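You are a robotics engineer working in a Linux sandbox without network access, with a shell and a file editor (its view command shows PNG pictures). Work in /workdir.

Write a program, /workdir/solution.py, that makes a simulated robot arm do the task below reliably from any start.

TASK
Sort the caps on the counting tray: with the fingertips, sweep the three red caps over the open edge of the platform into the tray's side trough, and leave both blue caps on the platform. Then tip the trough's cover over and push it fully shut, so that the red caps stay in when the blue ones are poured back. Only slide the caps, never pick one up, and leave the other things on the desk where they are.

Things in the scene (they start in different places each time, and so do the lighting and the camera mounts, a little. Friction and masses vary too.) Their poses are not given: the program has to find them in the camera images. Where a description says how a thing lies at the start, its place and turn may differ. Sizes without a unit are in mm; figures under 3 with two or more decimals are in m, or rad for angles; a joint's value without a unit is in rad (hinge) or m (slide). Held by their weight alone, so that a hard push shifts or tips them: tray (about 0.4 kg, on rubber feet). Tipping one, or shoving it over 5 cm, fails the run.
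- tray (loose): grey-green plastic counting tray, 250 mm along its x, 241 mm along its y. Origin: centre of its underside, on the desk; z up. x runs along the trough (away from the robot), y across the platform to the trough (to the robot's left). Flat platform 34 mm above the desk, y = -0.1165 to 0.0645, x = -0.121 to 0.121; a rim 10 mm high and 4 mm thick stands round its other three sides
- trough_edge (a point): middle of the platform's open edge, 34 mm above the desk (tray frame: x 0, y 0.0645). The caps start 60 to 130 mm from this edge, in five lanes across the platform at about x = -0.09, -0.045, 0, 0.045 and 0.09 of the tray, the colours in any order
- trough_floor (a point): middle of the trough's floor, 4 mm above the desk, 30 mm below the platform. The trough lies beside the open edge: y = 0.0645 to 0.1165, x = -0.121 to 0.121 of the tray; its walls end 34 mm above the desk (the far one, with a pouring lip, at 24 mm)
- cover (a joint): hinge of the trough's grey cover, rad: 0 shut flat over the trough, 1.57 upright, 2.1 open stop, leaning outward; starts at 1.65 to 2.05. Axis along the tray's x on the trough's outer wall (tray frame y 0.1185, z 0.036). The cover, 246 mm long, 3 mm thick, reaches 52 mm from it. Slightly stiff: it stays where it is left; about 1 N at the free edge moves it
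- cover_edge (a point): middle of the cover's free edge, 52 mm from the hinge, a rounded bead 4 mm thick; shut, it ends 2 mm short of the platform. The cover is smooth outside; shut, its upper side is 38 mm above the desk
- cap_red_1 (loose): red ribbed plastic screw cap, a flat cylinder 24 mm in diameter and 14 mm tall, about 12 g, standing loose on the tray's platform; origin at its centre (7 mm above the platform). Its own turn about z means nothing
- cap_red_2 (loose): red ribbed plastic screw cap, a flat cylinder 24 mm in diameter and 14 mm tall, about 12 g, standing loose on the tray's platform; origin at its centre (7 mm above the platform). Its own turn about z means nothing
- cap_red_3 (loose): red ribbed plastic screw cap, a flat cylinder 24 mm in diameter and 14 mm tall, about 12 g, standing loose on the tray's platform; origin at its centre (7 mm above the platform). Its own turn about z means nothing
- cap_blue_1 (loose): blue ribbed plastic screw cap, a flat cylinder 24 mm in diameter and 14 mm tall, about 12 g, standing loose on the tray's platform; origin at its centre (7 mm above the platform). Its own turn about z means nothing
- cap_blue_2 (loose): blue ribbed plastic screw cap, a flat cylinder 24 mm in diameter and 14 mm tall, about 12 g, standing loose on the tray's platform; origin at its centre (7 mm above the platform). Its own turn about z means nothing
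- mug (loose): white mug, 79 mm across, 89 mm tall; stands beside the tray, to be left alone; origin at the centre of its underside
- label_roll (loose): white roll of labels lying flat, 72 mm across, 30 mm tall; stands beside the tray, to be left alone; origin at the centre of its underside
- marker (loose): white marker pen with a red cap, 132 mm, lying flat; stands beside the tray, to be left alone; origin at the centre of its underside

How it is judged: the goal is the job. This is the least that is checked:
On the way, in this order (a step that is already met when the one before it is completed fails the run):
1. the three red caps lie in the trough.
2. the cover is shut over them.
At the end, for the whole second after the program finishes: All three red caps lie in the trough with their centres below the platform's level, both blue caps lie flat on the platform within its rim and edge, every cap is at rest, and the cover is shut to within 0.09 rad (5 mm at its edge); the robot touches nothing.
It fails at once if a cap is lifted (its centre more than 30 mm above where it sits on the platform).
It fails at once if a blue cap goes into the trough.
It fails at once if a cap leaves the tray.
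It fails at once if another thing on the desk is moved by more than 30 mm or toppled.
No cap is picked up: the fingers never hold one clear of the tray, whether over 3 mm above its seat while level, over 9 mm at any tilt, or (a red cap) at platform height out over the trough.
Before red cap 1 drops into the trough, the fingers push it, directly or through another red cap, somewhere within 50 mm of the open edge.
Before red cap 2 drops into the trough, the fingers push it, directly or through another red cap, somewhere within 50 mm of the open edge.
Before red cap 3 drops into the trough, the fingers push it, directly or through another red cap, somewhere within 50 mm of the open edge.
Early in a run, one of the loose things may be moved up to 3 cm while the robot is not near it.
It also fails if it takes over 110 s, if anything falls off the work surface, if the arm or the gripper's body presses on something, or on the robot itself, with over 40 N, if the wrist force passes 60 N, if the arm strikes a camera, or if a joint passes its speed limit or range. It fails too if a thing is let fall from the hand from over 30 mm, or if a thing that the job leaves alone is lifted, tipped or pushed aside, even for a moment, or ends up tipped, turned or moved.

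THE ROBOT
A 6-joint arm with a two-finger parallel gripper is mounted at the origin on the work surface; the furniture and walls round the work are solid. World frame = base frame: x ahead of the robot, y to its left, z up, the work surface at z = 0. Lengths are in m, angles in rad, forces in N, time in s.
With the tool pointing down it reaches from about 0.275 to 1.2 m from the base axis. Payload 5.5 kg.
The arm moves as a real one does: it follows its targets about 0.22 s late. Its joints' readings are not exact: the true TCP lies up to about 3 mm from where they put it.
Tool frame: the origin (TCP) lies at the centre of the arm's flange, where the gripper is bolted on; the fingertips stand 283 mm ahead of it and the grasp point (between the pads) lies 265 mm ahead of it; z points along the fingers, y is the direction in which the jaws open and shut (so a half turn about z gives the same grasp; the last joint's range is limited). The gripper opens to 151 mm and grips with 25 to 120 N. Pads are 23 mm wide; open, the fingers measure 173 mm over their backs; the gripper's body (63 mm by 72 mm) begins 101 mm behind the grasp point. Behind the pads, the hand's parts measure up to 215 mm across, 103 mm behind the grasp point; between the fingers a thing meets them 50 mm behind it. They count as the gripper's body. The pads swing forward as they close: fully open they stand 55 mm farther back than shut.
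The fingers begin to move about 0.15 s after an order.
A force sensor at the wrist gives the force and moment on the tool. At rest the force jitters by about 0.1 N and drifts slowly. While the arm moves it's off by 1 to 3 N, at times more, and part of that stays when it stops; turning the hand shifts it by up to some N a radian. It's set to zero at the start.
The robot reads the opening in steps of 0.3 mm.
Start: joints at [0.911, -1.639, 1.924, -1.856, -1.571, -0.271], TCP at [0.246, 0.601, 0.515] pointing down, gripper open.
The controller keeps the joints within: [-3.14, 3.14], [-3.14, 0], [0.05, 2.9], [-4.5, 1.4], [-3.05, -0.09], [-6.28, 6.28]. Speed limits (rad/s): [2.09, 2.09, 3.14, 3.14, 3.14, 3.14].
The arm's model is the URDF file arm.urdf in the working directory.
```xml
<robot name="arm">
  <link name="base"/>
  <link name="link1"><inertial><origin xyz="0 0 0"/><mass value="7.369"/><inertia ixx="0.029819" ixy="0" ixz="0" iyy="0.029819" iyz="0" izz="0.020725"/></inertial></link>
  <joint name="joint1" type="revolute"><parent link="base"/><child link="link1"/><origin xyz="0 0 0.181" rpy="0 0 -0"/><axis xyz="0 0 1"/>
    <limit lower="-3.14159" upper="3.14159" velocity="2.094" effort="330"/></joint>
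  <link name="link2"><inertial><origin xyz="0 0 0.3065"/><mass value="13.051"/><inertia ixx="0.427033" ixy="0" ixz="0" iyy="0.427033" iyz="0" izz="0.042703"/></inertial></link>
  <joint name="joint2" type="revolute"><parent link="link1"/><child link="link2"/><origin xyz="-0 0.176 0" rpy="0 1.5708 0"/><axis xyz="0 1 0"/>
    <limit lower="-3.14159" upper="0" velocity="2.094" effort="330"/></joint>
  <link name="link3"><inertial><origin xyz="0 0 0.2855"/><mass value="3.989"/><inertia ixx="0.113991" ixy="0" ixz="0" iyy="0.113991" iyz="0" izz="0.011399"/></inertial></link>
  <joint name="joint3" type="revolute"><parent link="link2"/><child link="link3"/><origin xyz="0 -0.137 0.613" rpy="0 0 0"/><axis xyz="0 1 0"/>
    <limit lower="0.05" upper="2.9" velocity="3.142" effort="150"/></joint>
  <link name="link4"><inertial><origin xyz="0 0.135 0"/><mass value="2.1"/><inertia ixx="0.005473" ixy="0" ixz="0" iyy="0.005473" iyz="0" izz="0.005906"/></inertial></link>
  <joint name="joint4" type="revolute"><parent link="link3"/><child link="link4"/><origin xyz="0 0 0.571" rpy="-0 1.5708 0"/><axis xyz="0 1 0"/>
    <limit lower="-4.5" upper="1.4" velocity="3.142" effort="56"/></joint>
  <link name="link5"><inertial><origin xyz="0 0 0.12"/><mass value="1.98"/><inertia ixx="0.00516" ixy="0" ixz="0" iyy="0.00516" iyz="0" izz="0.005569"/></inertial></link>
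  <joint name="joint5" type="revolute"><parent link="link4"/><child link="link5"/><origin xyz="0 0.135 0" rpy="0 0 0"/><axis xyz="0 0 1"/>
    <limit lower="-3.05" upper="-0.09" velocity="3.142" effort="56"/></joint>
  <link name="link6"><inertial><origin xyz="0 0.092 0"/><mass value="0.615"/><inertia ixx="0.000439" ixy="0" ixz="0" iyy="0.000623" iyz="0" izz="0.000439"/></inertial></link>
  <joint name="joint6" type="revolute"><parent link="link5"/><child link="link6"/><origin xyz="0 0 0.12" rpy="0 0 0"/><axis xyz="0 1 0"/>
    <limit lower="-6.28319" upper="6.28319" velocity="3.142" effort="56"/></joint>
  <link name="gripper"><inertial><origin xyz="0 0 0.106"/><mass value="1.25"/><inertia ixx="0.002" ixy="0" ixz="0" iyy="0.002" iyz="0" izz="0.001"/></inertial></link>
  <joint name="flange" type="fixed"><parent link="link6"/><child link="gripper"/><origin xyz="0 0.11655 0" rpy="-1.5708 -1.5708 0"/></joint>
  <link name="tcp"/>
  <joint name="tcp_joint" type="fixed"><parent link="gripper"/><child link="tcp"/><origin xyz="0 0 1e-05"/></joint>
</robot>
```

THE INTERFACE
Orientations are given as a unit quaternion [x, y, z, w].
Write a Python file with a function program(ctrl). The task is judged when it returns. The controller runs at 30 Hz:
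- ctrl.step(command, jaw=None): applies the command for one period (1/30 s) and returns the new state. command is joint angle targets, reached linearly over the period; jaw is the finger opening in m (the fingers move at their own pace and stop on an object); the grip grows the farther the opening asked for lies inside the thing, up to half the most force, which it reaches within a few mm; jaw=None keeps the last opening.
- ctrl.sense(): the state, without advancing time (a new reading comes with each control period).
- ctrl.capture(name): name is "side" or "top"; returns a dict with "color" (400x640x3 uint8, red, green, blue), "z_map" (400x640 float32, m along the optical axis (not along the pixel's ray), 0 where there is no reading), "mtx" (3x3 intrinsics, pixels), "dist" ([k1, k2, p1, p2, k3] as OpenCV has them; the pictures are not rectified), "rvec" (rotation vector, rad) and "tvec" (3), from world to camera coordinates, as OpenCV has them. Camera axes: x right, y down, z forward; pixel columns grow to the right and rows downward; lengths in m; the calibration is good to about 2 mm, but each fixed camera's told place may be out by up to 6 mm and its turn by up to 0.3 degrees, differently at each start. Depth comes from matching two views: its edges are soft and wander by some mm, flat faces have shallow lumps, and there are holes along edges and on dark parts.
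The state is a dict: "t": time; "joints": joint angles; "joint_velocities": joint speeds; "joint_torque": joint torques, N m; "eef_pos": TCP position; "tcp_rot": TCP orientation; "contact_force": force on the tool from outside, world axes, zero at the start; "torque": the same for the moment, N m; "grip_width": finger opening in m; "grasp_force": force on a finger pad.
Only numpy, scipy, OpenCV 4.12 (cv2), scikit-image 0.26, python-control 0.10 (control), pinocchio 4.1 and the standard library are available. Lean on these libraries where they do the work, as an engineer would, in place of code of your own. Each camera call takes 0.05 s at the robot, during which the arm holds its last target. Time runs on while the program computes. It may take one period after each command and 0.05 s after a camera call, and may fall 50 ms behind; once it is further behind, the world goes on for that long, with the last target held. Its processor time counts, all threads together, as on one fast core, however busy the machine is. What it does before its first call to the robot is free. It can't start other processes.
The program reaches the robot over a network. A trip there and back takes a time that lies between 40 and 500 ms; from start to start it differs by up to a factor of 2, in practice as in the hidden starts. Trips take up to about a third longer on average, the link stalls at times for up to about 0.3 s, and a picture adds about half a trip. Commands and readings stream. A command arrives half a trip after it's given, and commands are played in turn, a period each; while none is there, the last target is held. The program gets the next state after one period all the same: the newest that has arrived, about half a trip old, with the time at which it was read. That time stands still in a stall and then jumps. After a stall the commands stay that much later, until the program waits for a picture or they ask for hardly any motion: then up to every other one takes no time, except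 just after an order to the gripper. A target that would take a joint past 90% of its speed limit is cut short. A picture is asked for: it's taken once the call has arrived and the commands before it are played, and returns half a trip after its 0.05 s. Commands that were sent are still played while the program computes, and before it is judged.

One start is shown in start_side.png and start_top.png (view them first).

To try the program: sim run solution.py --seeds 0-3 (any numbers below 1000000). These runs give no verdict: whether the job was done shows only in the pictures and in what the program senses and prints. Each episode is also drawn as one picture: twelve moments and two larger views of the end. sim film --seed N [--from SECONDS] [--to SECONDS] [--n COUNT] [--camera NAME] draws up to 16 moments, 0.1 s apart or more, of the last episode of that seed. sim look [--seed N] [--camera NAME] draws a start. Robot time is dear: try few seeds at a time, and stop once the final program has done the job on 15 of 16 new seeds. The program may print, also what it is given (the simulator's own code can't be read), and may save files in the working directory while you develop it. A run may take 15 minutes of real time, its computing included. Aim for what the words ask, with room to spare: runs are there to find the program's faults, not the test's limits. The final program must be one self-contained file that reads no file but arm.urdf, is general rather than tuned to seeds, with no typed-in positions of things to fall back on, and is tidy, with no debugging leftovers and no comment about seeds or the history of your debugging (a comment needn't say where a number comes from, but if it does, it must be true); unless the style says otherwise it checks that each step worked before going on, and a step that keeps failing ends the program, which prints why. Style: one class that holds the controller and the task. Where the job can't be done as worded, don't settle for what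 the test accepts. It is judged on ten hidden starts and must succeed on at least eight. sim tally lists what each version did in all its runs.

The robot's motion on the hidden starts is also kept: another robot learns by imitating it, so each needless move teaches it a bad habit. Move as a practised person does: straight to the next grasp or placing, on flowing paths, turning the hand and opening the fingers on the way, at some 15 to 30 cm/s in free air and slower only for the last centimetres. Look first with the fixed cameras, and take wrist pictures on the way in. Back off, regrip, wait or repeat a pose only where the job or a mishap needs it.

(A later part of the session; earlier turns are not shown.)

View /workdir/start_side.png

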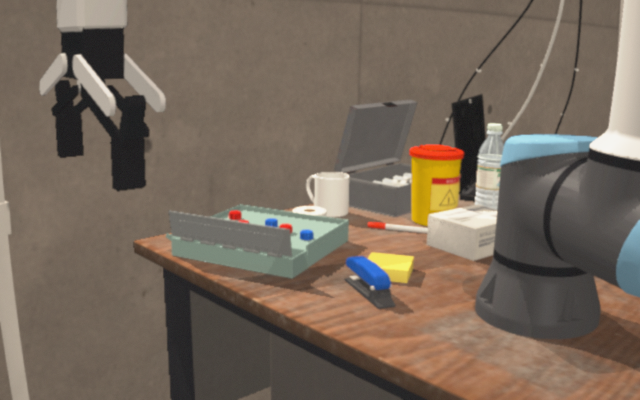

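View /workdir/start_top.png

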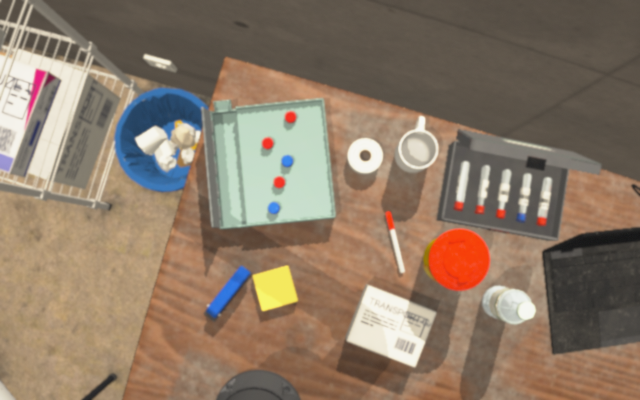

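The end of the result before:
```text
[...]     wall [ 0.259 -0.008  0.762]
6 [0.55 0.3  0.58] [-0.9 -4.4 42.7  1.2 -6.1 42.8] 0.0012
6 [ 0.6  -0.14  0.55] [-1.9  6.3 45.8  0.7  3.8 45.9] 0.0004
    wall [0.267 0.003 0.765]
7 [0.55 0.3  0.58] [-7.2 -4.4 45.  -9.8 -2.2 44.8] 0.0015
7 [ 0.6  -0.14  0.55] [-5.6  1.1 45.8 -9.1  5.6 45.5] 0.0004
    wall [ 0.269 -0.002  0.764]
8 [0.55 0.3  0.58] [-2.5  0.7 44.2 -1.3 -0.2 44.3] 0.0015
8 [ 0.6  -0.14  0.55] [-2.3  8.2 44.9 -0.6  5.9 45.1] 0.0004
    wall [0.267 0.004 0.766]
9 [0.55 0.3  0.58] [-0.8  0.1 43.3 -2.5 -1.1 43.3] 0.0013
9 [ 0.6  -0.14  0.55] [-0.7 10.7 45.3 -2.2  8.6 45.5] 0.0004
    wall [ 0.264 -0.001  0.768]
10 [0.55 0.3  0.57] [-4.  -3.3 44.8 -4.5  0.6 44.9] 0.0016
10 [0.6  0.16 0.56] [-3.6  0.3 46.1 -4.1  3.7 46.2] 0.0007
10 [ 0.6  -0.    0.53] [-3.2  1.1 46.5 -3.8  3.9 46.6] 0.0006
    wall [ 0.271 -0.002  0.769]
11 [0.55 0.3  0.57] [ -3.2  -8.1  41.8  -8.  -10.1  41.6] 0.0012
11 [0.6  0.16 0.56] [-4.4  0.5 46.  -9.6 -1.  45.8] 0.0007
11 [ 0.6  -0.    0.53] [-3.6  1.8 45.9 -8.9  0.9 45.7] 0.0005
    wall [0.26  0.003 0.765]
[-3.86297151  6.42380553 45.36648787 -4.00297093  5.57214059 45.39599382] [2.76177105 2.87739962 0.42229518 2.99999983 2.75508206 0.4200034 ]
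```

```bash
cd /workdir; cat > solution.py <<'E'
"""Sweep the red caps of a counting tray into its trough and shut the cover.

The top camera finds the tray and the caps and is tied to the arm by the round
blue cover on the wrist. The side camera, which the arm does not block, checks
the platform before each stroke. All contact is made with the shut fingertips.

Units are m, rad, N and s. A hand pose is (x, y, z, heading, lean): the place of
the fingertips, the way the back of the pushing finger faces, and how far the
wrist leans that way.
"""
from collections import namedtuple

import cv2
import numpy as np
import pinocchio as pin
from scipy import ndimage
from scipy.cluster.vq import kmeans2
from scipy.optimize import least_squares
from skimage.measure import find_contours

PERIOD = 1 / 30
TIME_LIMIT = 95.0

# Tray and caps, in the tray's frame.
TRAY_HALF = np.array([0.125, 0.1205])
INNER_X, BACK_Y, EDGE_Y, TROUGH_Y = 0.121, -0.1165, 0.0645, 0.1165
PLATFORM_Z, RIM_Z, TROUGH_Z = 0.034, 0.044, 0.004
HINGE = np.array([0.1185, 0.036])
COVER_SKIN = 0.002
CAP_RADIUS, CAP_HEIGHT = 0.012, 0.014
CAP_AREA = np.pi * CAP_RADIUS ** 2
RED_CAPS, BLUE_CAPS = 3, 2

# Hand.
TIP_LENGTH = 0.283
TIP_HALF = np.array([0.0115, 0.010])  # shut fingertips, across and along the heading
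DISC_CENTRE = np.array([0.0, -0.0435, 0.12])  # wrist cover, in the frame of link5
DISC_RADIUS = 0.0454

# Motion.
SWEEP_Z = PLATFORM_Z + 0.0055
HOVER_Z = PLATFORM_Z + CAP_HEIGHT + 0.016
OVER_COVER_Z = 0.118
LEAN = 0.40
FREE_SPEED, NEAR_SPEED, SWEEP_SPEED, COVER_SPEED = 0.28, 0.12, 0.11, 0.10
ACCELERATION = 0.7
CLEARANCE = 0.006
PRESS_FORCE, BUMP_FORCE = 5.0, 20.0

# Colour thresholds.
RED, BLUE, GREEN, DISC_BLUE = 0.17, 0.08, 0.008, 0.06

Waypoint = namedtuple("Waypoint", "pose speed blend")
Stroke = namedtuple("Stroke", "cap start end angle final")


class TaskFailed(Exception):
    """The job cannot go on; the message says why."""


class CapSorter:
    """Holds the controller and does the task."""

    def __init__(self, ctrl):
        self.ctrl = ctrl
        self.model = pin.buildModelFromUrdf("arm.urdf")
        self.data = self.model.createData()
        self.state = ctrl.sense()
        self.joints = np.array(self.state["joints"])
        tcp = self.frame(self.joints, "tcp")
        tip = tcp.act(np.array([0.0, 0.0, TIP_LENGTH]))
        self.pose = np.r_[tip, np.arctan2(-tcp.rotation[1, 1], -tcp.rotation[0, 1]), 0.0]
        self.route = []  # waypoints that lead into the next move
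        self.tray_xy, self.tray_yaw = None, None  # as the top camera sees them
        self.offset = None  # from there to the arm's coordinates
        self.red, self.blue, self.red_in_trough = [], [], 0.0
        self.side_reference = None

    # ------------------------------------------------------------------ task

    def run(self):
        self.survey()
        for _ in range(4):
            if self.sweep_red_caps() and self.check_trough():
                break
            self.step_aside()
            self.survey()
        else:
            raise TaskFailed("the red caps could not all be swept into the trough")
        for _ in range(3):
            if self.shut_cover():
                print(f"done at {self.state['t']:.1f} s: red caps in the trough, cover shut")
                return
        raise TaskFailed("the cover does not shut")

    def survey(self):
        """Map the tray and the caps while the arm is out of both cameras' way."""
        for _ in range(3):
            top = self.ctrl.capture("top")
            self.find_tray(top)
            self.find_caps(top)
            if len(self.blue) == BLUE_CAPS and self.red_caps_accounted_for():
                self.remember_side_view(self.ctrl.capture("side"))
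                return
        raise TaskFailed(f"found {len(self.red)} red and {len(self.blue)} blue caps on the platform "
                         f"and about {self.red_in_trough:.0f} red in the trough")

    def sweep_red_caps(self):
        """Clear the platform of red caps; False as soon as it no longer matches the map."""
        entering = True
        while self.red:
            stroke = self.plan_stroke()
            heading = (stroke.angle + np.pi / 2) % np.pi - np.pi / 2
            if entering:
                self.route.append(self.crossing(stroke.start, heading))
            self.move([self.waypoint(stroke.start, HOVER_Z, FREE_SPEED, turn=heading)])
            unchanged = self.side_view_matches(self.ctrl.capture("side"))
            if not unchanged:
                print("the platform does not match the map: looking again")
                return False
            if self.offset is None:
                self.tie_camera_to_arm()
            entering = False

            forward = self.direction(stroke.angle)
            self.route = [
                self.waypoint(stroke.start, HOVER_Z - 0.010, NEAR_SPEED, 0.004, heading),
                self.waypoint(stroke.start, SWEEP_Z, NEAR_SPEED, 0.004, heading),
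                self.waypoint(stroke.end, SWEEP_Z, SWEEP_SPEED, 0.003, heading),
                self.waypoint(stroke.end - (0 if stroke.final else 0.004) * forward,
                              HOVER_Z + 0.004, FREE_SPEED, 0.018, heading)]
            if not stroke.final:
                return False
            del self.red[stroke.cap]
        return True

    def check_trough(self):
        """Go behind the cover and see from there whether the caps are sorted.

        Leaning the wrist outward aims the fingers at the cover and clears the top camera's view.
        """
        x = self.to_tray(self.route[-1].pose[:2])[0] if self.route else 0.0
        self.move([self.waypoint((0.6 * x, 0.085), OVER_COVER_Z, FREE_SPEED, 0.03, lean=0.45 * LEAN),
                   self.waypoint((0.1 * x, 0.180), OVER_COVER_Z - 0.008, FREE_SPEED, 0.035, lean=LEAN),
                   self.waypoint((0.0, 0.166), 0.066, NEAR_SPEED, lean=LEAN)])
        self.find_caps(self.ctrl.capture("top"))
        if not self.red and len(self.blue) == BLUE_CAPS and self.red_caps_accounted_for():
            return True
        print(f"{len(self.red)} red and {len(self.blue)} blue caps on the platform: looking again")
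        self.route = [self.waypoint((0.0, 0.185), OVER_COVER_Z, NEAR_SPEED, 0.02, lean=LEAN)]
        return False

    def step_aside(self):
        """Lift the hand to where both cameras see the whole tray."""
        last = self.route[-1].pose if self.route else self.pose
        lifted = np.r_[last[:2], OVER_COVER_Z + 0.02, last[3:]]
        self.move([Waypoint(lifted, FREE_SPEED, 0.03),
                   self.waypoint((0.0, 0.21), OVER_COVER_Z + 0.04, FREE_SPEED, lean=LEAN)])
        self.settle()

    def shut_cover(self):
        """Carry the cover round its hinge, press it home, withdraw and look; True if it is shut."""
        arc = [self.waypoint((0.0, y), z, COVER_SPEED, 0.004, lean=LEAN)
               for y, z in map(self.tip_on_cover, np.linspace(1.85, 0.11, 9))]
        behind_cover = self.to_tray(self.pose[:2])[1] > HINGE[0]
        self.move(arc if behind_cover else arc[-1:])
        stop_z = self.press_down(self.tip_on_cover(0.0)[1] - 0.006)
        self.move([self.waypoint((0.0, self.tip_on_cover(0.0)[0]), RIM_Z + 0.012, NEAR_SPEED, 0.01, lean=LEAN),
                   self.waypoint((0.0, 0.105), 0.105, FREE_SPEED, lean=LEAN)])
        self.find_caps(self.ctrl.capture("top"))
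        if self.red or len(self.blue) != BLUE_CAPS:
            raise TaskFailed("the caps on the platform changed while the cover was shut")
        if stop_z is None:
            print("the fingertips did not meet the cover's stop")
            return False
        gap = stop_z - self.tip_on_cover(0.0)[1]
        print(f"cover stopped {1000 * gap:+.1f} mm from its nominal shut height")
        return gap < 0.004 and self.red_in_trough < 0.3

    @staticmethod
    def tip_on_cover(angle):
        """Place (y, z) of the leaning fingertips when they touch the cover at this hinge angle."""
        radius = np.interp(angle, [0.3, 1.0], [0.046, 0.040])
        stand_off = COVER_SKIN + TIP_HALF[1] * abs(np.sin(angle - LEAN))
        return (HINGE + radius * np.array([-np.cos(angle), np.sin(angle)])
                + stand_off * np.array([np.sin(angle), np.cos(angle)]))

    # -------------------------------------------------------- stroke planning

    @staticmethod
    def direction(angle):
        """Unit vector in the tray's frame; angle 0 points straight at the trough."""
        return np.array([-np.sin(angle), np.cos(angle)])

    def plan_stroke(self):
        """Choose the next stroke: a sweep into the trough, or else a shunt that makes one possible."""
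        order = sorted(range(len(self.red)), key=lambda i: self.red[i][0])
        for margin in (CLEARANCE, CLEARANCE / 2):
            for i in order:
                sweep = self.plan_sweep(i, self.red[i], margin)
                if sweep:
                    return sweep
        for length in (0.02, 0.035, 0.05, 0.07):
            for i in order:
                for angle in sorted(np.radians(np.arange(-180, 180, 10)), key=abs):
                    shunt = self.plan_push(i, self.red[i], angle, length, CLEARANCE / 2)
                    goal = self.red[i] + length * self.direction(angle)
                    if shunt and goal[1] < EDGE_Y - CAP_RADIUS and self.plan_sweep(i, goal, CLEARANCE / 2):
                        return shunt._replace(final=False)
        raise TaskFailed("no red cap can be reached without touching a blue one or the rim")

    def plan_sweep(self, index, cap, margin):
        """The straightest free push that takes a cap at this place over the edge, or None."""
        for angle in sorted(np.radians(np.arange(-70, 71, 5)), key=abs):
            length = (EDGE_Y + CAP_RADIUS - cap[1]) / np.cos(angle)
            stroke = self.plan_push(index, cap, angle, length, margin)
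            if stroke:
                return stroke
        return None

    def plan_push(self, index, cap, angle, length, margin):
        """A straight push if the cap and the fingertips stay clear of all else, or None."""
        forward = self.direction(angle)
        axes = np.array([[forward[1], -forward[0]], forward])
        others = np.array([c for i, c in enumerate(self.red) if i != index] + self.blue)
        reach = np.abs(axes).T @ TIP_HALF
        touch = cap - (CAP_RADIUS + TIP_HALF[1]) * forward
        end, goal = touch + length * forward, cap + length * forward

        def room_to_rim(centre, half):
            return min(INNER_X - abs(centre[0]) - half[0], centre[1] - BACK_Y - half[1])

        def room_to_caps(centre, half):
            outside = np.maximum(np.abs((others - centre) @ axes.T) - half, 0)
            return np.linalg.norm(outside, axis=1).min() - CAP_RADIUS

        cap_room = room_to_caps((cap + goal) / 2, [0, length / 2]) - CAP_RADIUS
        if min(cap_room, room_to_rim(goal, [CAP_RADIUS] * 2), room_to_rim(end, reach)) < margin:
            return None
        best_room, best_start = -np.inf, None
        for gap in np.arange(0.004, 0.0125, 0.001):
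            start = touch - gap * forward
            swept = TIP_HALF + [0, (length + gap) / 2]
            room = min(gap, room_to_rim(start, reach), room_to_caps((start + end) / 2, swept))
            if room >= best_room - 1e-6:
                best_room, best_start = room, start
        return Stroke(index, best_start, end, angle, True) if best_room >= margin else None

    # ------------------------------------------------------------ perception

    @staticmethod
    def hues(picture):
        """Redness, blueness, greenness and blue-over-red of each pixel, whatever its brightness."""
        r, g, b = np.moveaxis(picture["color"].astype(np.float32), 2, 0)
        total = r + g + b + 40
        green = np.minimum(g - r, g - b + 0.02 * total)
        return (r - np.maximum(g, b)) / total, (b - np.maximum(g, r)) / total, green / total, (b - r) / total

    @staticmethod
    def rays(picture, pixels):
        """The camera's place and, per pixel (column, row), the ray of unit depth."""
        rotation = cv2.Rodrigues(np.asarray(picture["rvec"], float))[0]
        flat = cv2.undistortPoints(np.asarray(pixels, float).reshape(-1, 1, 2), picture["mtx"], picture["dist"])
        return -rotation.T @ picture["tvec"], np.c_[flat[:, 0], np.ones(len(flat))] @ rotation

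    def on_plane(self, picture, pixels, z):
        """World x, y of pixels that show points at height z."""
        origin, rays = self.rays(picture, pixels)
        return origin[:2] + rays[:, :2] * ((z - origin[2]) / rays[:, 2:])

    def tray_axes(self):
        return np.array([[np.cos(self.tray_yaw), np.sin(self.tray_yaw)],
                         [-np.sin(self.tray_yaw), np.cos(self.tray_yaw)]])

    def to_tray(self, xy):
        return (xy - self.tray_xy) @ self.tray_axes().T

    def to_world(self, xy):
        return np.asarray(xy) @ self.tray_axes() + self.tray_xy

    def outline(self, picture, points, heights, shift=(0, 0)):
        """Mask of the convex prism with these tray points as its base, between two heights."""
        corners = np.array([[*xy, z] for xy in self.to_world(points) for z in heights])
        pixels = cv2.projectPoints(corners, picture["rvec"], picture["tvec"], picture["mtx"], picture["dist"])[0]
        mask = np.zeros(picture["z_map"].shape, np.uint8)
        cv2.fillConvexPoly(mask, cv2.convexHull(np.round((pixels + shift) * 16).astype(np.int32)), 1, shift=4)
        return mask > 0

    @staticmethod
    def rectangle(half_x, low_y, high_y):
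        return [(x, y) for x in (-half_x, half_x) for y in (low_y, high_y)]

    def find_tray(self, top):
        """Fit the tray's outline to the largest green patch."""
        green = ndimage.gaussian_filter(self.hues(top)[2], 0.7)
        labels, count = ndimage.label(ndimage.binary_opening(green > GREEN, iterations=2))
        if count == 0:
            raise TaskFailed("the tray is not in sight")
        patch = ndimage.binary_fill_holes(labels == 1 + np.argmax(np.bincount(labels.ravel())[1:]))
        pixels = np.argwhere(patch)[::3, ::-1]
        xy = self.on_plane(top, pixels, PLATFORM_Z)
        centre, size, degrees = cv2.minAreaRect(xy.astype(np.float32))
        if not 0.17 < min(size) <= max(size) < 0.31:
            raise TaskFailed("the tray is not in sight")

        # The trough, which lies lower than the platform, tells which way round the tray is.
        origin, rays = self.rays(top, pixels)
        depth = top["z_map"][pixels[:, 1], pixels[:, 0]]
        low = (depth > 0) & (origin[2] + rays[:, 2] * depth
                             < np.median(origin[2] + rays[:, 2] * depth) - 0.015)
        to_trough = xy[low].mean(axis=0) - centre
        yaws = np.radians(degrees + 90 * np.arange(-3, 2))
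        yaw = yaws[np.argmax(-np.sin(yaws) * to_trough[0] + np.cos(yaws) * to_trough[1])]
        self.tray_xy, self.tray_yaw = np.array(centre), (yaw + np.pi) % (2 * np.pi) - np.pi

        # The outline is the top or the foot of each rim, whichever the camera sees farther out.
        border = np.where(ndimage.binary_dilation(patch, iterations=3), green, -1.0)
        border[ndimage.binary_erosion(patch, iterations=3)] = 1.0
        contour = max(find_contours(border, -0.02), key=len)[:, ::-1]
        rim, foot = self.on_plane(top, contour, RIM_Z), self.on_plane(top, contour, 0.0)
        on_rim = self.to_tray(rim)[:, 1] < EDGE_Y - 0.025

        def misfit(pose):
            self.tray_xy, self.tray_yaw = pose[:2], pose[2]
            return np.minimum(*[np.maximum(np.abs(p[:, 0]) - TRAY_HALF[0], -p[:, 1] - TRAY_HALF[1])
                                for p in (self.to_tray(rim[on_rim]), self.to_tray(foot[on_rim]))])

        fit = least_squares(misfit, [*self.tray_xy, self.tray_yaw], loss="soft_l1", f_scale=0.001)
        if np.median(np.abs(misfit(fit.x))) > 0.003:
            raise TaskFailed("the tray's outline does not fit the picture")

    def find_caps(self, top):
        """Locate the caps on the platform and measure how many caps' worth of red is in the trough."""
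        redness, blueness = self.hues(top)[:2]
        inside = self.outline(top, self.rectangle(INNER_X, BACK_Y, TROUGH_Y), (TROUGH_Z + 0.01, RIM_Z))
        self.red, self.red_in_trough = self.locate(top, inside & (redness > RED))
        self.blue, _ = self.locate(top, inside & (blueness > BLUE))

    def locate(self, top, mask):
        """Centres of one colour's caps on the platform, and its area in the trough, in caps."""
        labels, count = ndimage.label(mask)
        caps, in_trough = [], 0.0
        for label in range(1, count + 1):
            pixels = np.argwhere(labels == label)[:, ::-1]
            xy = self.to_tray(self.on_plane(top, pixels, PLATFORM_Z + CAP_HEIGHT / 2))
            corner = self.on_plane(top, pixels[0] + np.array([[0, 0], [1, 0], [0, 1]]), PLATFORM_Z + CAP_HEIGHT)
            share = len(xy) * abs(np.linalg.det(corner[1:] - corner[0])) / CAP_AREA
            touching = max(1, round(share / 1.1))
            if xy[:, 1].mean() > EDGE_Y + 0.003:
                in_trough += share
            elif touching > 1:
                caps.extend(kmeans2(xy, touching, minit="++", seed=0)[0])
            elif share > 0.4:
                caps.append(xy.mean(axis=0))
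        return caps, in_trough

    def red_caps_accounted_for(self):
        """Whether the red in the trough suits the number of caps missing from the platform."""
        missing = RED_CAPS - len(self.red)
        return 0.5 * missing <= self.red_in_trough <= 1.4 * missing + 0.3

    def tie_camera_to_arm(self):
        """Measure the top camera's offset from the arm at the wrist's blue cover."""
        self.settle()
        top = self.ctrl.capture("top")
        centre = self.frame(self.joints, "link5").act(DISC_CENTRE)
        contour = np.vstack(find_contours(self.hues(top)[3], DISC_BLUE))[:, ::-1]
        edge = self.on_plane(top, contour, centre[2])
        edge = edge[np.linalg.norm(edge - centre[:2], axis=1) < DISC_RADIUS + 0.018]
        fit = least_squares(lambda c: np.linalg.norm(edge - c, axis=1) - DISC_RADIUS, centre[:2],
                            loss="cauchy", f_scale=0.001) if len(edge) > 60 else None
        if fit is None or np.median(np.abs(fit.fun)) > 0.002:
            raise TaskFailed("the top camera does not see the wrist")
        self.offset = centre[:2] - fit.x

    def cap_outlines(self, side, caps, shift=(0, 0)):
        """Mask of these caps as the side camera would see them."""
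        turn = np.linspace(0, 2 * np.pi, 12, endpoint=False)
        ring = CAP_RADIUS * np.c_[np.cos(turn), np.sin(turn)]
        mask = np.zeros(side["z_map"].shape, bool)
        for cap in caps:
            mask |= self.outline(side, cap + ring, (PLATFORM_Z, PLATFORM_Z + CAP_HEIGHT), shift)
        return mask

    def cap_colour(self, side):
        """How strongly each pixel has a cap's colour; 1 at a cap's edge."""
        redness, blueness = self.hues(side)[:2]
        return np.maximum(redness / RED, blueness / BLUE)

    def remember_side_view(self, side):
        """Keep a side view, and the image shift that lays the mapped caps over it."""
        reach = 14
        overlap = 0
        for caps, hue, level in zip((self.red, self.blue), self.hues(side), (RED, BLUE)):
            drawn = self.cap_outlines(side, caps)[reach:-reach, reach:-reach]
            overlap += cv2.matchTemplate(np.float32(hue > level), np.float32(drawn), cv2.TM_CCORR)
        shift = np.argwhere(overlap > 0.97 * overlap.max()).mean(axis=0)[::-1] - reach
        self.side_reference = self.cap_colour(side), shift, list(self.red)

    def side_view_matches(self, side):
        """Whether the swept caps have left the platform and the others are where they were."""
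        before, shift, red_before = self.side_reference
        now = self.cap_colour(side)
        swept = [cap for cap in red_before if not any(cap is left for left in self.red)]
        platform = self.outline(side, self.rectangle(INNER_X - 0.008, BACK_Y + 0.008, EDGE_Y - 0.008),
                                (PLATFORM_Z, PLATFORM_Z + CAP_HEIGHT), shift)
        kept_at = ndimage.binary_dilation(self.cap_outlines(side, self.red + self.blue, shift), iterations=3)
        swept_from = ndimage.binary_dilation(self.cap_outlines(side, swept, shift), iterations=3)
        gained = platform & (now > 1.4) & ~(kept_at & (before > 0.4))
        lost = platform & (before > 1.4) & ~swept_from & (self.hues(side)[2] > GREEN)
        return gained.sum() + lost.sum() < 10

    # ---------------------------------------------------------------- motion

    def frame(self, joints, name):
        pin.framesForwardKinematics(self.model, self.data, np.asarray(joints))
        return self.data.oMf[self.model.getFrameId(name)].copy()

    @staticmethod
    def finger_axis(pose):
        """Unit vector from the flange to the fingertips, for one pose or an array of them."""
        heading, lean = pose[..., 3], pose[..., 4]
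        return -np.stack([np.sin(lean) * np.cos(heading), np.sin(lean) * np.sin(heading), np.cos(lean)], -1)

    def solve_joints(self, pose):
        """Inverse kinematics, starting from the last command."""
        z = self.finger_axis(pose)
        x = np.array([np.sin(pose[3]), -np.cos(pose[3]), 0.0])
        y = np.cross(x, z)
        rotation, flange = np.c_[np.cross(y, z), y, z], pose[:3] - TIP_LENGTH * z
        joints = self.joints.copy()
        for _ in range(10):
            tcp = self.frame(joints, "tcp")
            error = np.r_[flange - tcp.translation, pin.log3(rotation @ tcp.rotation.T)]
            if np.abs(error).max() < 1e-6:
                break
            jacobian = pin.computeFrameJacobian(self.model, self.data, joints, self.model.getFrameId("tcp"),
                                                pin.LOCAL_WORLD_ALIGNED)
            joints += np.linalg.solve(jacobian, error)
        in_range = np.all((joints > self.model.lowerPositionLimit) & (joints < self.model.upperPositionLimit))
        if not in_range or np.any(np.abs(joints - self.joints) > 0.8 * PERIOD * self.model.velocityLimit):
            raise TaskFailed("the path is out of the arm's reach")
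        return joints

    def waypoint(self, xy, z, speed, blend=0.0, turn=0.0, lean=0.0):
        """A point of the tray to pass: speed is the limit on the way there, blend rounds its corner."""
        place = self.to_world(xy) + (0 if self.offset is None else self.offset)
        return Waypoint(np.r_[place, z, self.tray_yaw + np.pi / 2 + turn, lean], speed, blend)

    def crossing(self, goal, turn):
        """Waypoint above the cover on the straight line from the hand to a point of the platform."""
        here = self.to_tray(self.pose[:2])
        share = np.clip((here[1] - EDGE_Y) / (here[1] - goal[1]), 0.1, 0.9)
        point = self.waypoint(here + share * (goal - here), OVER_COVER_Z + 0.005, FREE_SPEED, 0.08, turn)
        point.pose[3:] += (1 - share) * (self.pose[3:] - point.pose[3:])
        return point

    def trajectory(self, waypoints):
        """Poses, one per period, along the waypoints with rounded corners, from rest to rest."""
        corners = [self.pose] + [w.pose for w in waypoints]
        path, limit = [self.pose[None]], [[waypoints[0].speed]]
        for i, point in enumerate(waypoints, 1):
            enter = leave = point.pose
            if i < len(waypoints):
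                legs = corners[i - 1] - point.pose, corners[i + 1] - point.pose
                enter, leave = (point.pose + leg * min(0.5, point.blend / (np.linalg.norm(leg[:3]) + 1e-9))
                                for leg in legs)
            path.append(np.linspace(path[-1][-1], enter, 60)[1:])
            limit.append(np.full(59, point.speed))
            if i < len(waypoints):
                u = np.linspace(0, 1, 21)[1:, None]
                path.append((1 - u) ** 2 * enter + 2 * u * (1 - u) * point.pose + u ** 2 * leave)
                limit.append(np.linspace(point.speed, waypoints[i].speed, 20))
        path, limit = np.vstack(path), np.concatenate(limit)
        keep = np.r_[True, np.abs(np.diff(path, axis=0)).max(axis=1) > 1e-8]
        path, limit = path[keep], limit[keep]
        if len(path) < 3:
            return path[-1:]

        tip_steps = np.diff(path[:, :3], axis=0)
        flange_steps = np.diff(path[:, :3] - TIP_LENGTH * self.finger_axis(path), axis=0)
        step = np.max([np.linalg.norm(tip_steps, axis=1), np.linalg.norm(flange_steps, axis=1),
                       0.2 * np.abs(np.diff(path[:, 3]))], axis=0)
        curvature = 2 * np.linalg.norm(np.diff(tip_steps / step[:, None], axis=0), axis=1) / (step[1:] + step[:-1])
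        speed = np.r_[0.0, np.minimum(limit[1:-1], np.sqrt(ACCELERATION / (curvature + 1e-9))), 0.0]
        for i in range(len(step)):
            speed[i + 1] = min(speed[i + 1], np.sqrt(speed[i] ** 2 + 2 * ACCELERATION * step[i]))
        for i in reversed(range(len(step))):
            speed[i] = min(speed[i], np.sqrt(speed[i + 1] ** 2 + 2 * ACCELERATION * step[i]))
        times = np.r_[0.0, np.cumsum(2 * step / (speed[1:] + speed[:-1]))]
        ticks = PERIOD * np.arange(np.ceil(times[-1] / PERIOD) + 2)
        poses = np.column_stack([np.interp(ticks, times, column) for column in path.T])
        return ndimage.uniform_filter1d(poses, 3, axis=0, mode="nearest")

    def command(self, pose):
        self.joints, self.pose = self.solve_joints(pose), pose
        self.state = self.ctrl.step(self.joints, 0.0)
        if self.state["t"] > TIME_LIMIT:
            raise TaskFailed("out of time")

    def move(self, waypoints):
        """Follow the pending route and then these waypoints; a collision ends the job."""
        waypoints, self.route = self.route + waypoints, []
        for pose in self.trajectory(waypoints):
            self.command(pose)
            if pose[2] < self.tip_height() + 0.0005 and np.linalg.norm(self.state["contact_force"]) > BUMP_FORCE:
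                for pose in self.trajectory([Waypoint(pose + [0, 0, 0.04, 0, 0], NEAR_SPEED, 0.0)]):
                    self.command(pose)
                raise TaskFailed("the hand ran into something")

    def settle(self):
        """Hold the pose until the arm has caught up with it."""
        self.state = self.ctrl.sense()
        while np.abs(self.state["joints"] - self.joints).max() > 0.001:
            self.command(self.pose)

    def tip_height(self):
        """Height of the fingertips by the latest joint readings."""
        return self.frame(self.state["joints"], "tcp").act(np.array([0.0, 0.0, TIP_LENGTH]))[2]

    def press_down(self, lowest_z):
        """Lower the fingertips until they meet something firm; the height there, or None.

        The command stays only a little ahead of the readings, which bounds the force however late they are.
        """
        lead, speed = 0.002, 0.008
        while self.tip_height() > self.pose[2] + lead:
            self.command(self.pose)
        free_force = self.state["contact_force"][2]
        while self.tip_height() > lowest_z:
            if self.state["contact_force"][2] - free_force > PRESS_FORCE:
                return self.tip_height()
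            z = np.clip(self.tip_height() - lead, self.pose[2] - speed * PERIOD, self.pose[2])
            self.command(np.r_[self.pose[:2], z, self.pose[3:]])
        return None


def program(ctrl):
    try:
        CapSorter(ctrl).run()
    except TaskFailed as reason:
        print(f"stopped: {reason}")
E
cat > off.py <<'E'
import pickle,glob,cv2,numpy as np,time
from solution import *
class C:
    def __init__(s,st):s.st=st
    def sense(s):return s.st
ims=[]
for f in sorted(glob.glob('data/[gwp]_*')):
    o=pickle.load(open(f,'rb'));o=[o] if isinstance(o,dict) else o
    S=CapSorter(C(o[0]['s']));top=o[0]['top'];t=time.process_time()
    S.find_tray(top);S.find_caps(top);S.remember_side_view(o[0]['side']);st=S.plan_stroke();t=time.process_time()-t
    far=[S.to_world((.09,y)) for y in(-.10,.055)]
    print(f[5:7],S.tray_xy.round(3),round(np.degrees(S.tray_yaw),1),len(S.red),len(S.blue),round(S.red_in_trough,2),(np.array(sorted(map(tuple,S.red+S.blue)))*1000).round().astype(int).tolist(),S.side_reference[1].round(1),'wall',[round((.765+.267*p[1]-p[0])*.966,3) for p in far],round(t,2),[S.side_view_matches(k['side']) for k in o[1:] if 'side' in k][-2:])
    im=cv2.resize(top['color'],None,fx=3,fy=3,interpolation=cv2.INTER_CUBIC)
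    pr=lambda P,z:((cv2.projectPoints(np.c_[S.to_world(P),np.full(len(P),z)],top['rvec'],top['tvec'],top['mtx'],top['dist'])[0][:,0]+.5)*3-.5).round().astype(np.int32)
    cv2.polylines(im,[pr([(-.125,.0645),(-.125,-.1205),(.125,-.1205),(.125,.0645)],.044)],False,(255,0,255))
    cv2.polylines(im,[pr([(-.05,.0645),(.05,.0645)],.034)],False,(255,0,255))
    for c in pr(S.red+S.blue,.048):cv2.circle(im,tuple(c),18,(0,0,0))
    ims.append(im[240:780,570:1170])
cv2.imwrite('a.png',np.vstack([np.hstack(ims[i:i+3]) for i in (0,3,12)])[...,::-1])
E
python off.py
```

View /workdir/a.png

```text
g_ [ 0.54  -0.019] -16.6 3 2 0.0 [[-87, 2], [-44, 3], [4, -60], [49, -24], [86, -54]] [1.5 5. ] wall [np.float64(0.125), np.float64(0.12)] 0.09 []
g_ [ 0.522 -0.013] 1.1 3 2 0.0 [[-90, -50], [-45, -26], [-5, -27], [44, -37], [89, -40]] [-1.6 -2.7] wall [np.float64(0.118), np.float64(0.16)] 0.08 []
g_ [ 0.529 -0.071] 15.4 3 2 0.0 [[-91, -35], [-44, -62], [-1, -9], [42, -36], [93, -45]] [ 1.5 -1.5] wall [np.float64(0.081), np.float64(0.159)] 0.05 []
g_ [ 0.521 -0.08 ] -14.3 3 2 0.0 [[-89, -12], [-47, -18], [-1, -16], [50, -15], [89, -26]] [-1.5  2.5] wall [np.float64(0.124), np.float64(0.125)] 0.08 []
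g_ [ 0.552 -0.023] -7.3 3 2 0.0 [[-94, -37], [-49, 6], [-1, 4], [44, -30], [90, -46]] [-0.5 -1. ] wall [np.float64(0.097), np.float64(0.118)] 0.08 []
g_ [ 0.528 -0.001] -14.5 3 2 0.0 [[-88, -37], [-40, -26], [0, -9], [50, 1], [92, 2]] [-2.5  2. ] wall [np.float64(0.138), np.float64(0.139)] 0.08 []
p_ [ 0.537 -0.069] -4.4 3 2 0.0 [[-85, -19], [-43, -55], [-5, 5], [41, -49], [92, -54]] [-0.5 -1.5] wall [np.float64(0.096), np.float64(0.124)] 0.09 [np.True_, np.True_]
p_ [ 0.522 -0.047] 0.8 3 2 0.0 [[-86, -61], [-47, -47], [-5, -23], [40, -42], [93, -18]] [-1.  -0.5] wall [np.float64(0.109), np.float64(0.151)] 0.08 [np.True_, np.True_]
w_ [ 0.521 -0.083] 15.4 3 2 0.0 [[-90, -46], [-40, -37], [-2, 1], [48, -12], [95, -40]] [-1.9  1.6] wall [np.float64(0.087), np.float64(0.165)] 0.08 [np.True_, np.True_]
w_ [ 0.541 -0.094] -13.9 3 2 0.0 [[-88, -2], [-42, -26], [-4, -50], [48, 0], [92, -16]] [-1.9 -1.1] wall [np.float64(0.1), np.float64(0.103)] 0.08 [np.True_, np.True_]
w_ [ 0.547 -0.046] 1.7 3 2 0.0 [[-88, -15], [-48, -19], [3, -1], [44, -52], [88, -38]] [-8.4 -2.8] wall [np.float64(0.083), np.float64(0.128)] 0.08 [np.True_, np.True_]
w_ [ 0.571 -0.04 ] -8.2 3 2 0.0 [[-95, 3], [-41, 6], [-4, -32], [45, -55], [88, -8]] [3.5 0. ] wall [np.float64(0.076), np.float64(0.094)] 0.08 [np.True_, np.True_]
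w_ [ 0.555 -0.066] 12.6 3 2 0.0 [[-88, -25], [-45, -24], [2, -12], [42, -18], [90, -1]] [-1.4 -0.8] wall [np.float64(0.06), np.float64(0.131)] 0.08 [np.True_, np.True_]
w_ [ 0.514 -0.056] -4.8 3 2 0.0 [[-92, -38], [-42, -64], [-4, 5], [46, -22], [87, -32]] [-0.5 -3.5] wall [np.float64(0.122), np.float64(0.15)] 0.08 [np.True_, np.True_]
w_ [ 0.516 -0.088] 16.3 3 2 0.0 [[-87, -3], [-41, -35], [-1, -13], [45, -49], [86, -14]] [1.9 0.6] wall [np.float64(0.089), np.float64(0.169)] 0.07 [np.True_, np.True_]
w_ [ 0.563 -0.035] -5.1 3 2 0.0 [[-89, -62], [-50, -7], [-3, -15], [47, -52], [95, -43]] [-2.6 -2.2] wall [np.float64(0.08), np.float64(0.106)] 0.07 [np.True_, np.True_]
w_ [0.565 0.002] -11.7 3 2 0.0 [[-92, -52], [-45, -33], [-1, -55], [43, -33], [85, 1]] [0.7 1. ] wall [np.float64(0.098), np.float64(0.107)] 0.07 [np.True_, np.True_]
w_ [ 0.524 -0.019] -14.9 3 2 0.0 [[-92, -14], [-46, 0], [0, -21], [44, -33], [86, -58]] [-0.4 -0.8] wall [np.float64(0.138), np.float64(0.138)] 0.07 [np.True_, np.True_]
```

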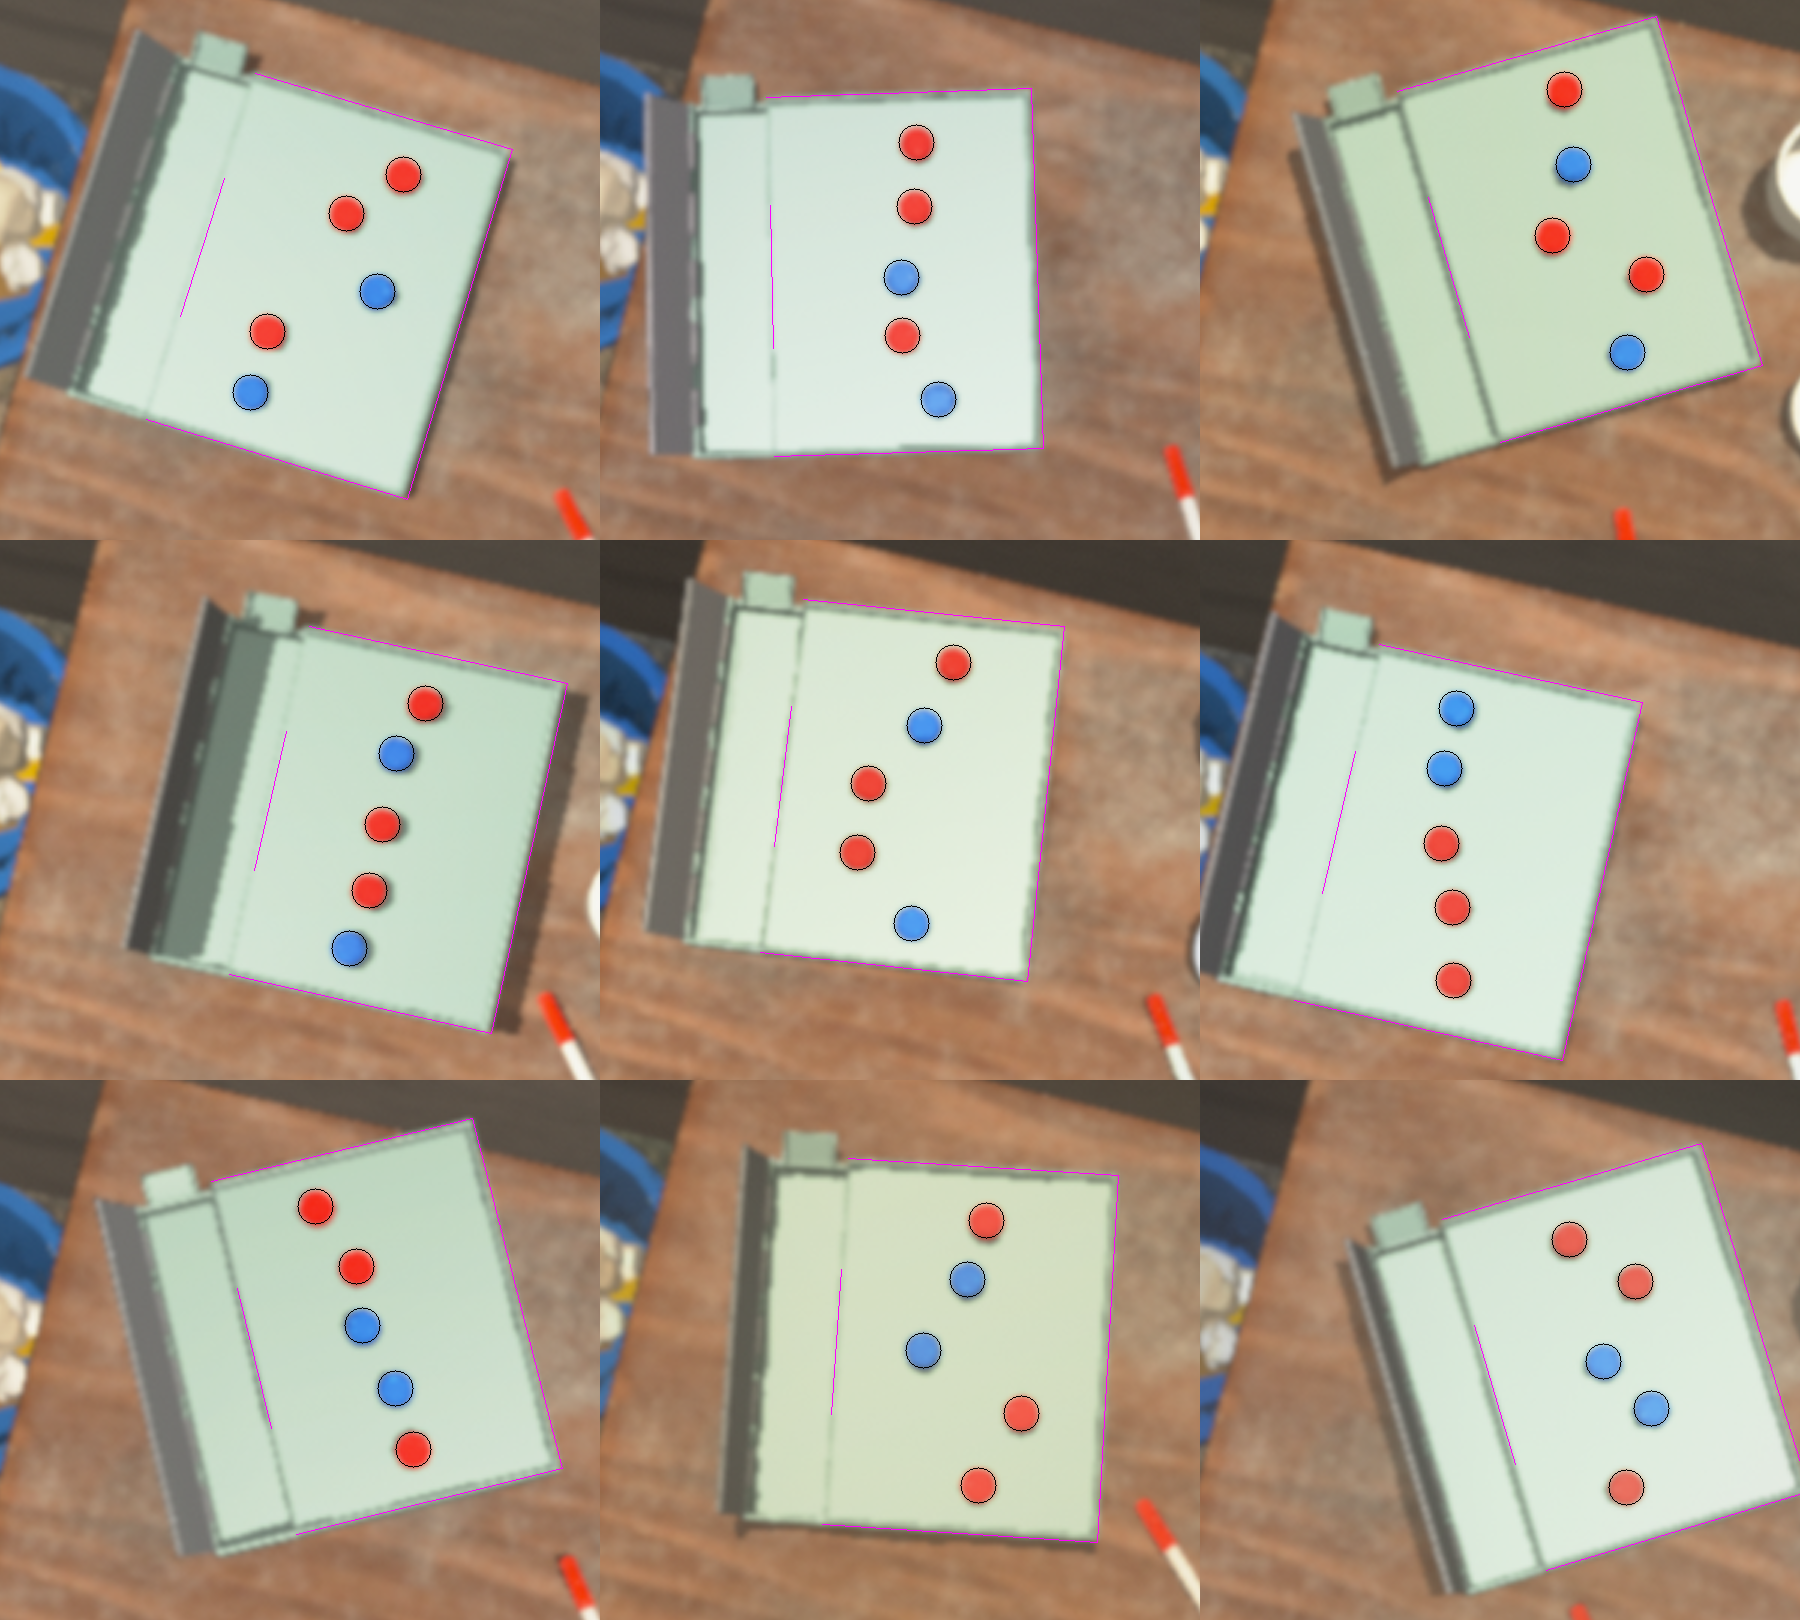

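```bash
cd /workdir; cat > exp_tail.py <<'E'

import pickle,time
def program(ctrl):
    S=CapSorter(ctrl);S.survey();caps=sorted(S.red+S.blue,key=lambda c:c[0]);W=S.waypoint
    pics=[];cap0=ctrl.capture
    goals=[];first=True
    # (cap, angle)
    jobs=[(0,0.),(1,np.pi),(2,0.),(3,np.pi)]
    for i,a in jobs:
        f=S.direction(a);c=caps[i];st=c-.031*f;en=c-.022*f+.014*f
        if first:S.route.append(S.crossing(st,0))
        S.move([W(st,HOVER_Z,FREE_SPEED)]);S.settle()
        if first:
            S.tie_camera_to_arm();print('offset',S.offset*1000);first=False
        pics.append((ctrl.capture('top'),S.joints.copy()))
        S.move([W(st,SWEEP_Z,.1,.003),W(en,SWEEP_Z,.05)]);S.settle();S.move([W(en-.003*f,HOVER_Z,.1)]);goals.append((en,f))
    # sideways: cap 2 in +x after moving it forward; cap 0 in +x ...
    S.step_aside();S.find_caps(ctrl.capture('top'));new=sorted(S.red+S.blue,key=lambda c:c[0])
    print('y pushes: distance tip centre->cap centre',[round(1000*(new[i]-g)@f,1) for (i,a),(g,f) in zip(jobs,goals)],'lateral',[round(1000*(new[i]-caps[i])[0],1) for i,a in jobs])
    # take cap 2 forward into the free strip, then push it both ways along x
    c=new[2];S.route=[S.crossing(c-[0,.031],0)]
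    S.move([W(c-[0,.031],HOVER_Z,.25,.01),W(c-[0,.031],SWEEP_Z,.1,.003),W((c[0],.045-.022),SWEEP_Z,.1)]);S.settle()
    S.move([W((c[0],.015),HOVER_Z,.1)]);c=np.array([c[0],.045]);r=[]
    for sg in (1,-1):
        f=np.array([sg,0.]);st=c-.031*f;en=c-.008*f
        if sg<0:S.route=[S.crossing(st,0)]
        S.move([W(st,HOVER_Z,.2,.003),W(st,SWEEP_Z,.1,.003),W(en,SWEEP_Z,.05)]);S.settle()
        S.move([W(en-.003*f,HOVER_Z,.1)])
        S.step_aside();S.find_caps(ctrl.capture('top'));c=max(S.red+S.blue,key=lambda p:p[1]);r.append(round(1000*(c-en)@f,1))
    print('x pushes',r,'yaw',S.tray_yaw)
    S.route=[S.crossing(np.array([.05,.04]),0)];S.move([W((.06,.045),.05,.2,.005),W((.06,.045),.039,.1)])
    log=[];cmd=S.command
    def rec(p):cmd(p);log.append((S.state['t'],p[2]*1000,S.tip_height()*1000,S.state['contact_force'][2]))
    S.command=rec
    print('touch',S.press_down(.028));S.move([W((.06,.045),.07,.1)]);S.settle()
    print(np.array(log)[-50:-8:2].round(2).tolist())
    pickle.dump(pics,open(f'data/e_{time.time_ns()}.pkl','wb'))
E
cat solution.py exp_tail.py > exp.py; sim run exp.py --seeds 20-22
```

```text
seed 20: stopped at 1.10 s: the program stopped with an error, or used up its computing time (1.1 s)
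  peaks (forces smoothed over 0.04 s; joint_speed as a share of its limit): {'wrist_N': 0.02, 'joint_speed': 0.0}
  printed:
    Traceback (most recent call last):
      File "/workdir/exp.py", line 554, in program
        S.move([W(st,HOVER_Z,FREE_SPEED)]);S.settle()
        ~~~~~~^^^^^^^^^^^^^^^^^^^^^^^^^^^^
      File "/workdir/exp.py", line 505, in move
        self.command(pose)
        ~~~~~~~~~~~~^^^^^^
      File "/workdir/exp.py", line 496, in command
        self.joints, self.pose = self.solve_joints(pose), pose
                                 ~~~~~~~~~~~~~~~~~^^^^^^
      File "/workdir/exp.py", line 442, in solve_joints
        raise TaskFailed("the path is out of the arm's reach")
    program.TaskFailed: the path is out of the arm's reach
seed 21: stopped at 0.85 s: the program stopped with an error, or used up its computing time (0.85 s)
  peaks (forces smoothed over 0.04 s; joint_speed as a share of its limit): {'wrist_N': 0.02, 'joint_speed': 0.0}
  printed:
    Traceback (most recent call last):
      File "/workdir/exp.py", line 554, in program
        S.move([W(st,HOVER_Z,FREE_SPEED)]);S.settle()
        ~~~~~~^^^^^^^^^^^^^^^^^^^^^^^^^^^^
      File "/workdir/exp.py", line 505, in move
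        self.command(pose)
        ~~~~~~~~~~~~^^^^^^
      File "/workdir/exp.py", line 496, in command
        self.joints, self.pose = self.solve_joints(pose), pose
                                 ~~~~~~~~~~~~~~~~~^^^^^^
      File "/workdir/exp.py", line 442, in solve_joints
        raise TaskFailed("the path is out of the arm's reach")
    program.TaskFailed: the path is out of the arm's reach
seed 22: stopped at 1.15 s: the program stopped with an error, or used up its computing time (1.15 s)
  peaks (forces smoothed over 0.04 s; joint_speed as a share of its limit): {'wrist_N': 0.02, 'joint_speed': 0.0}
  printed:
    Traceback (most recent call last):
      File "/workdir/exp.py", line 554, in program
        S.move([W(st,HOVER_Z,FREE_SPEED)]);S.settle()
        ~~~~~~^^^^^^^^^^^^^^^^^^^^^^^^^^^^
      File "/workdir/exp.py", line 505, in move
        self.command(pose)
        ~~~~~~~~~~~~^^^^^^
      File "/workdir/exp.py", line 496, in command
        self.joints, self.pose = self.solve_joints(pose), pose
                                 ~~~~~~~~~~~~~~~~~^^^^^^
      File "/workdir/exp.py", line 442, in solve_joints
        raise TaskFailed("the path is out of the arm's reach")
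    program.TaskFailed: the path is out of the arm's reach
3 run
```

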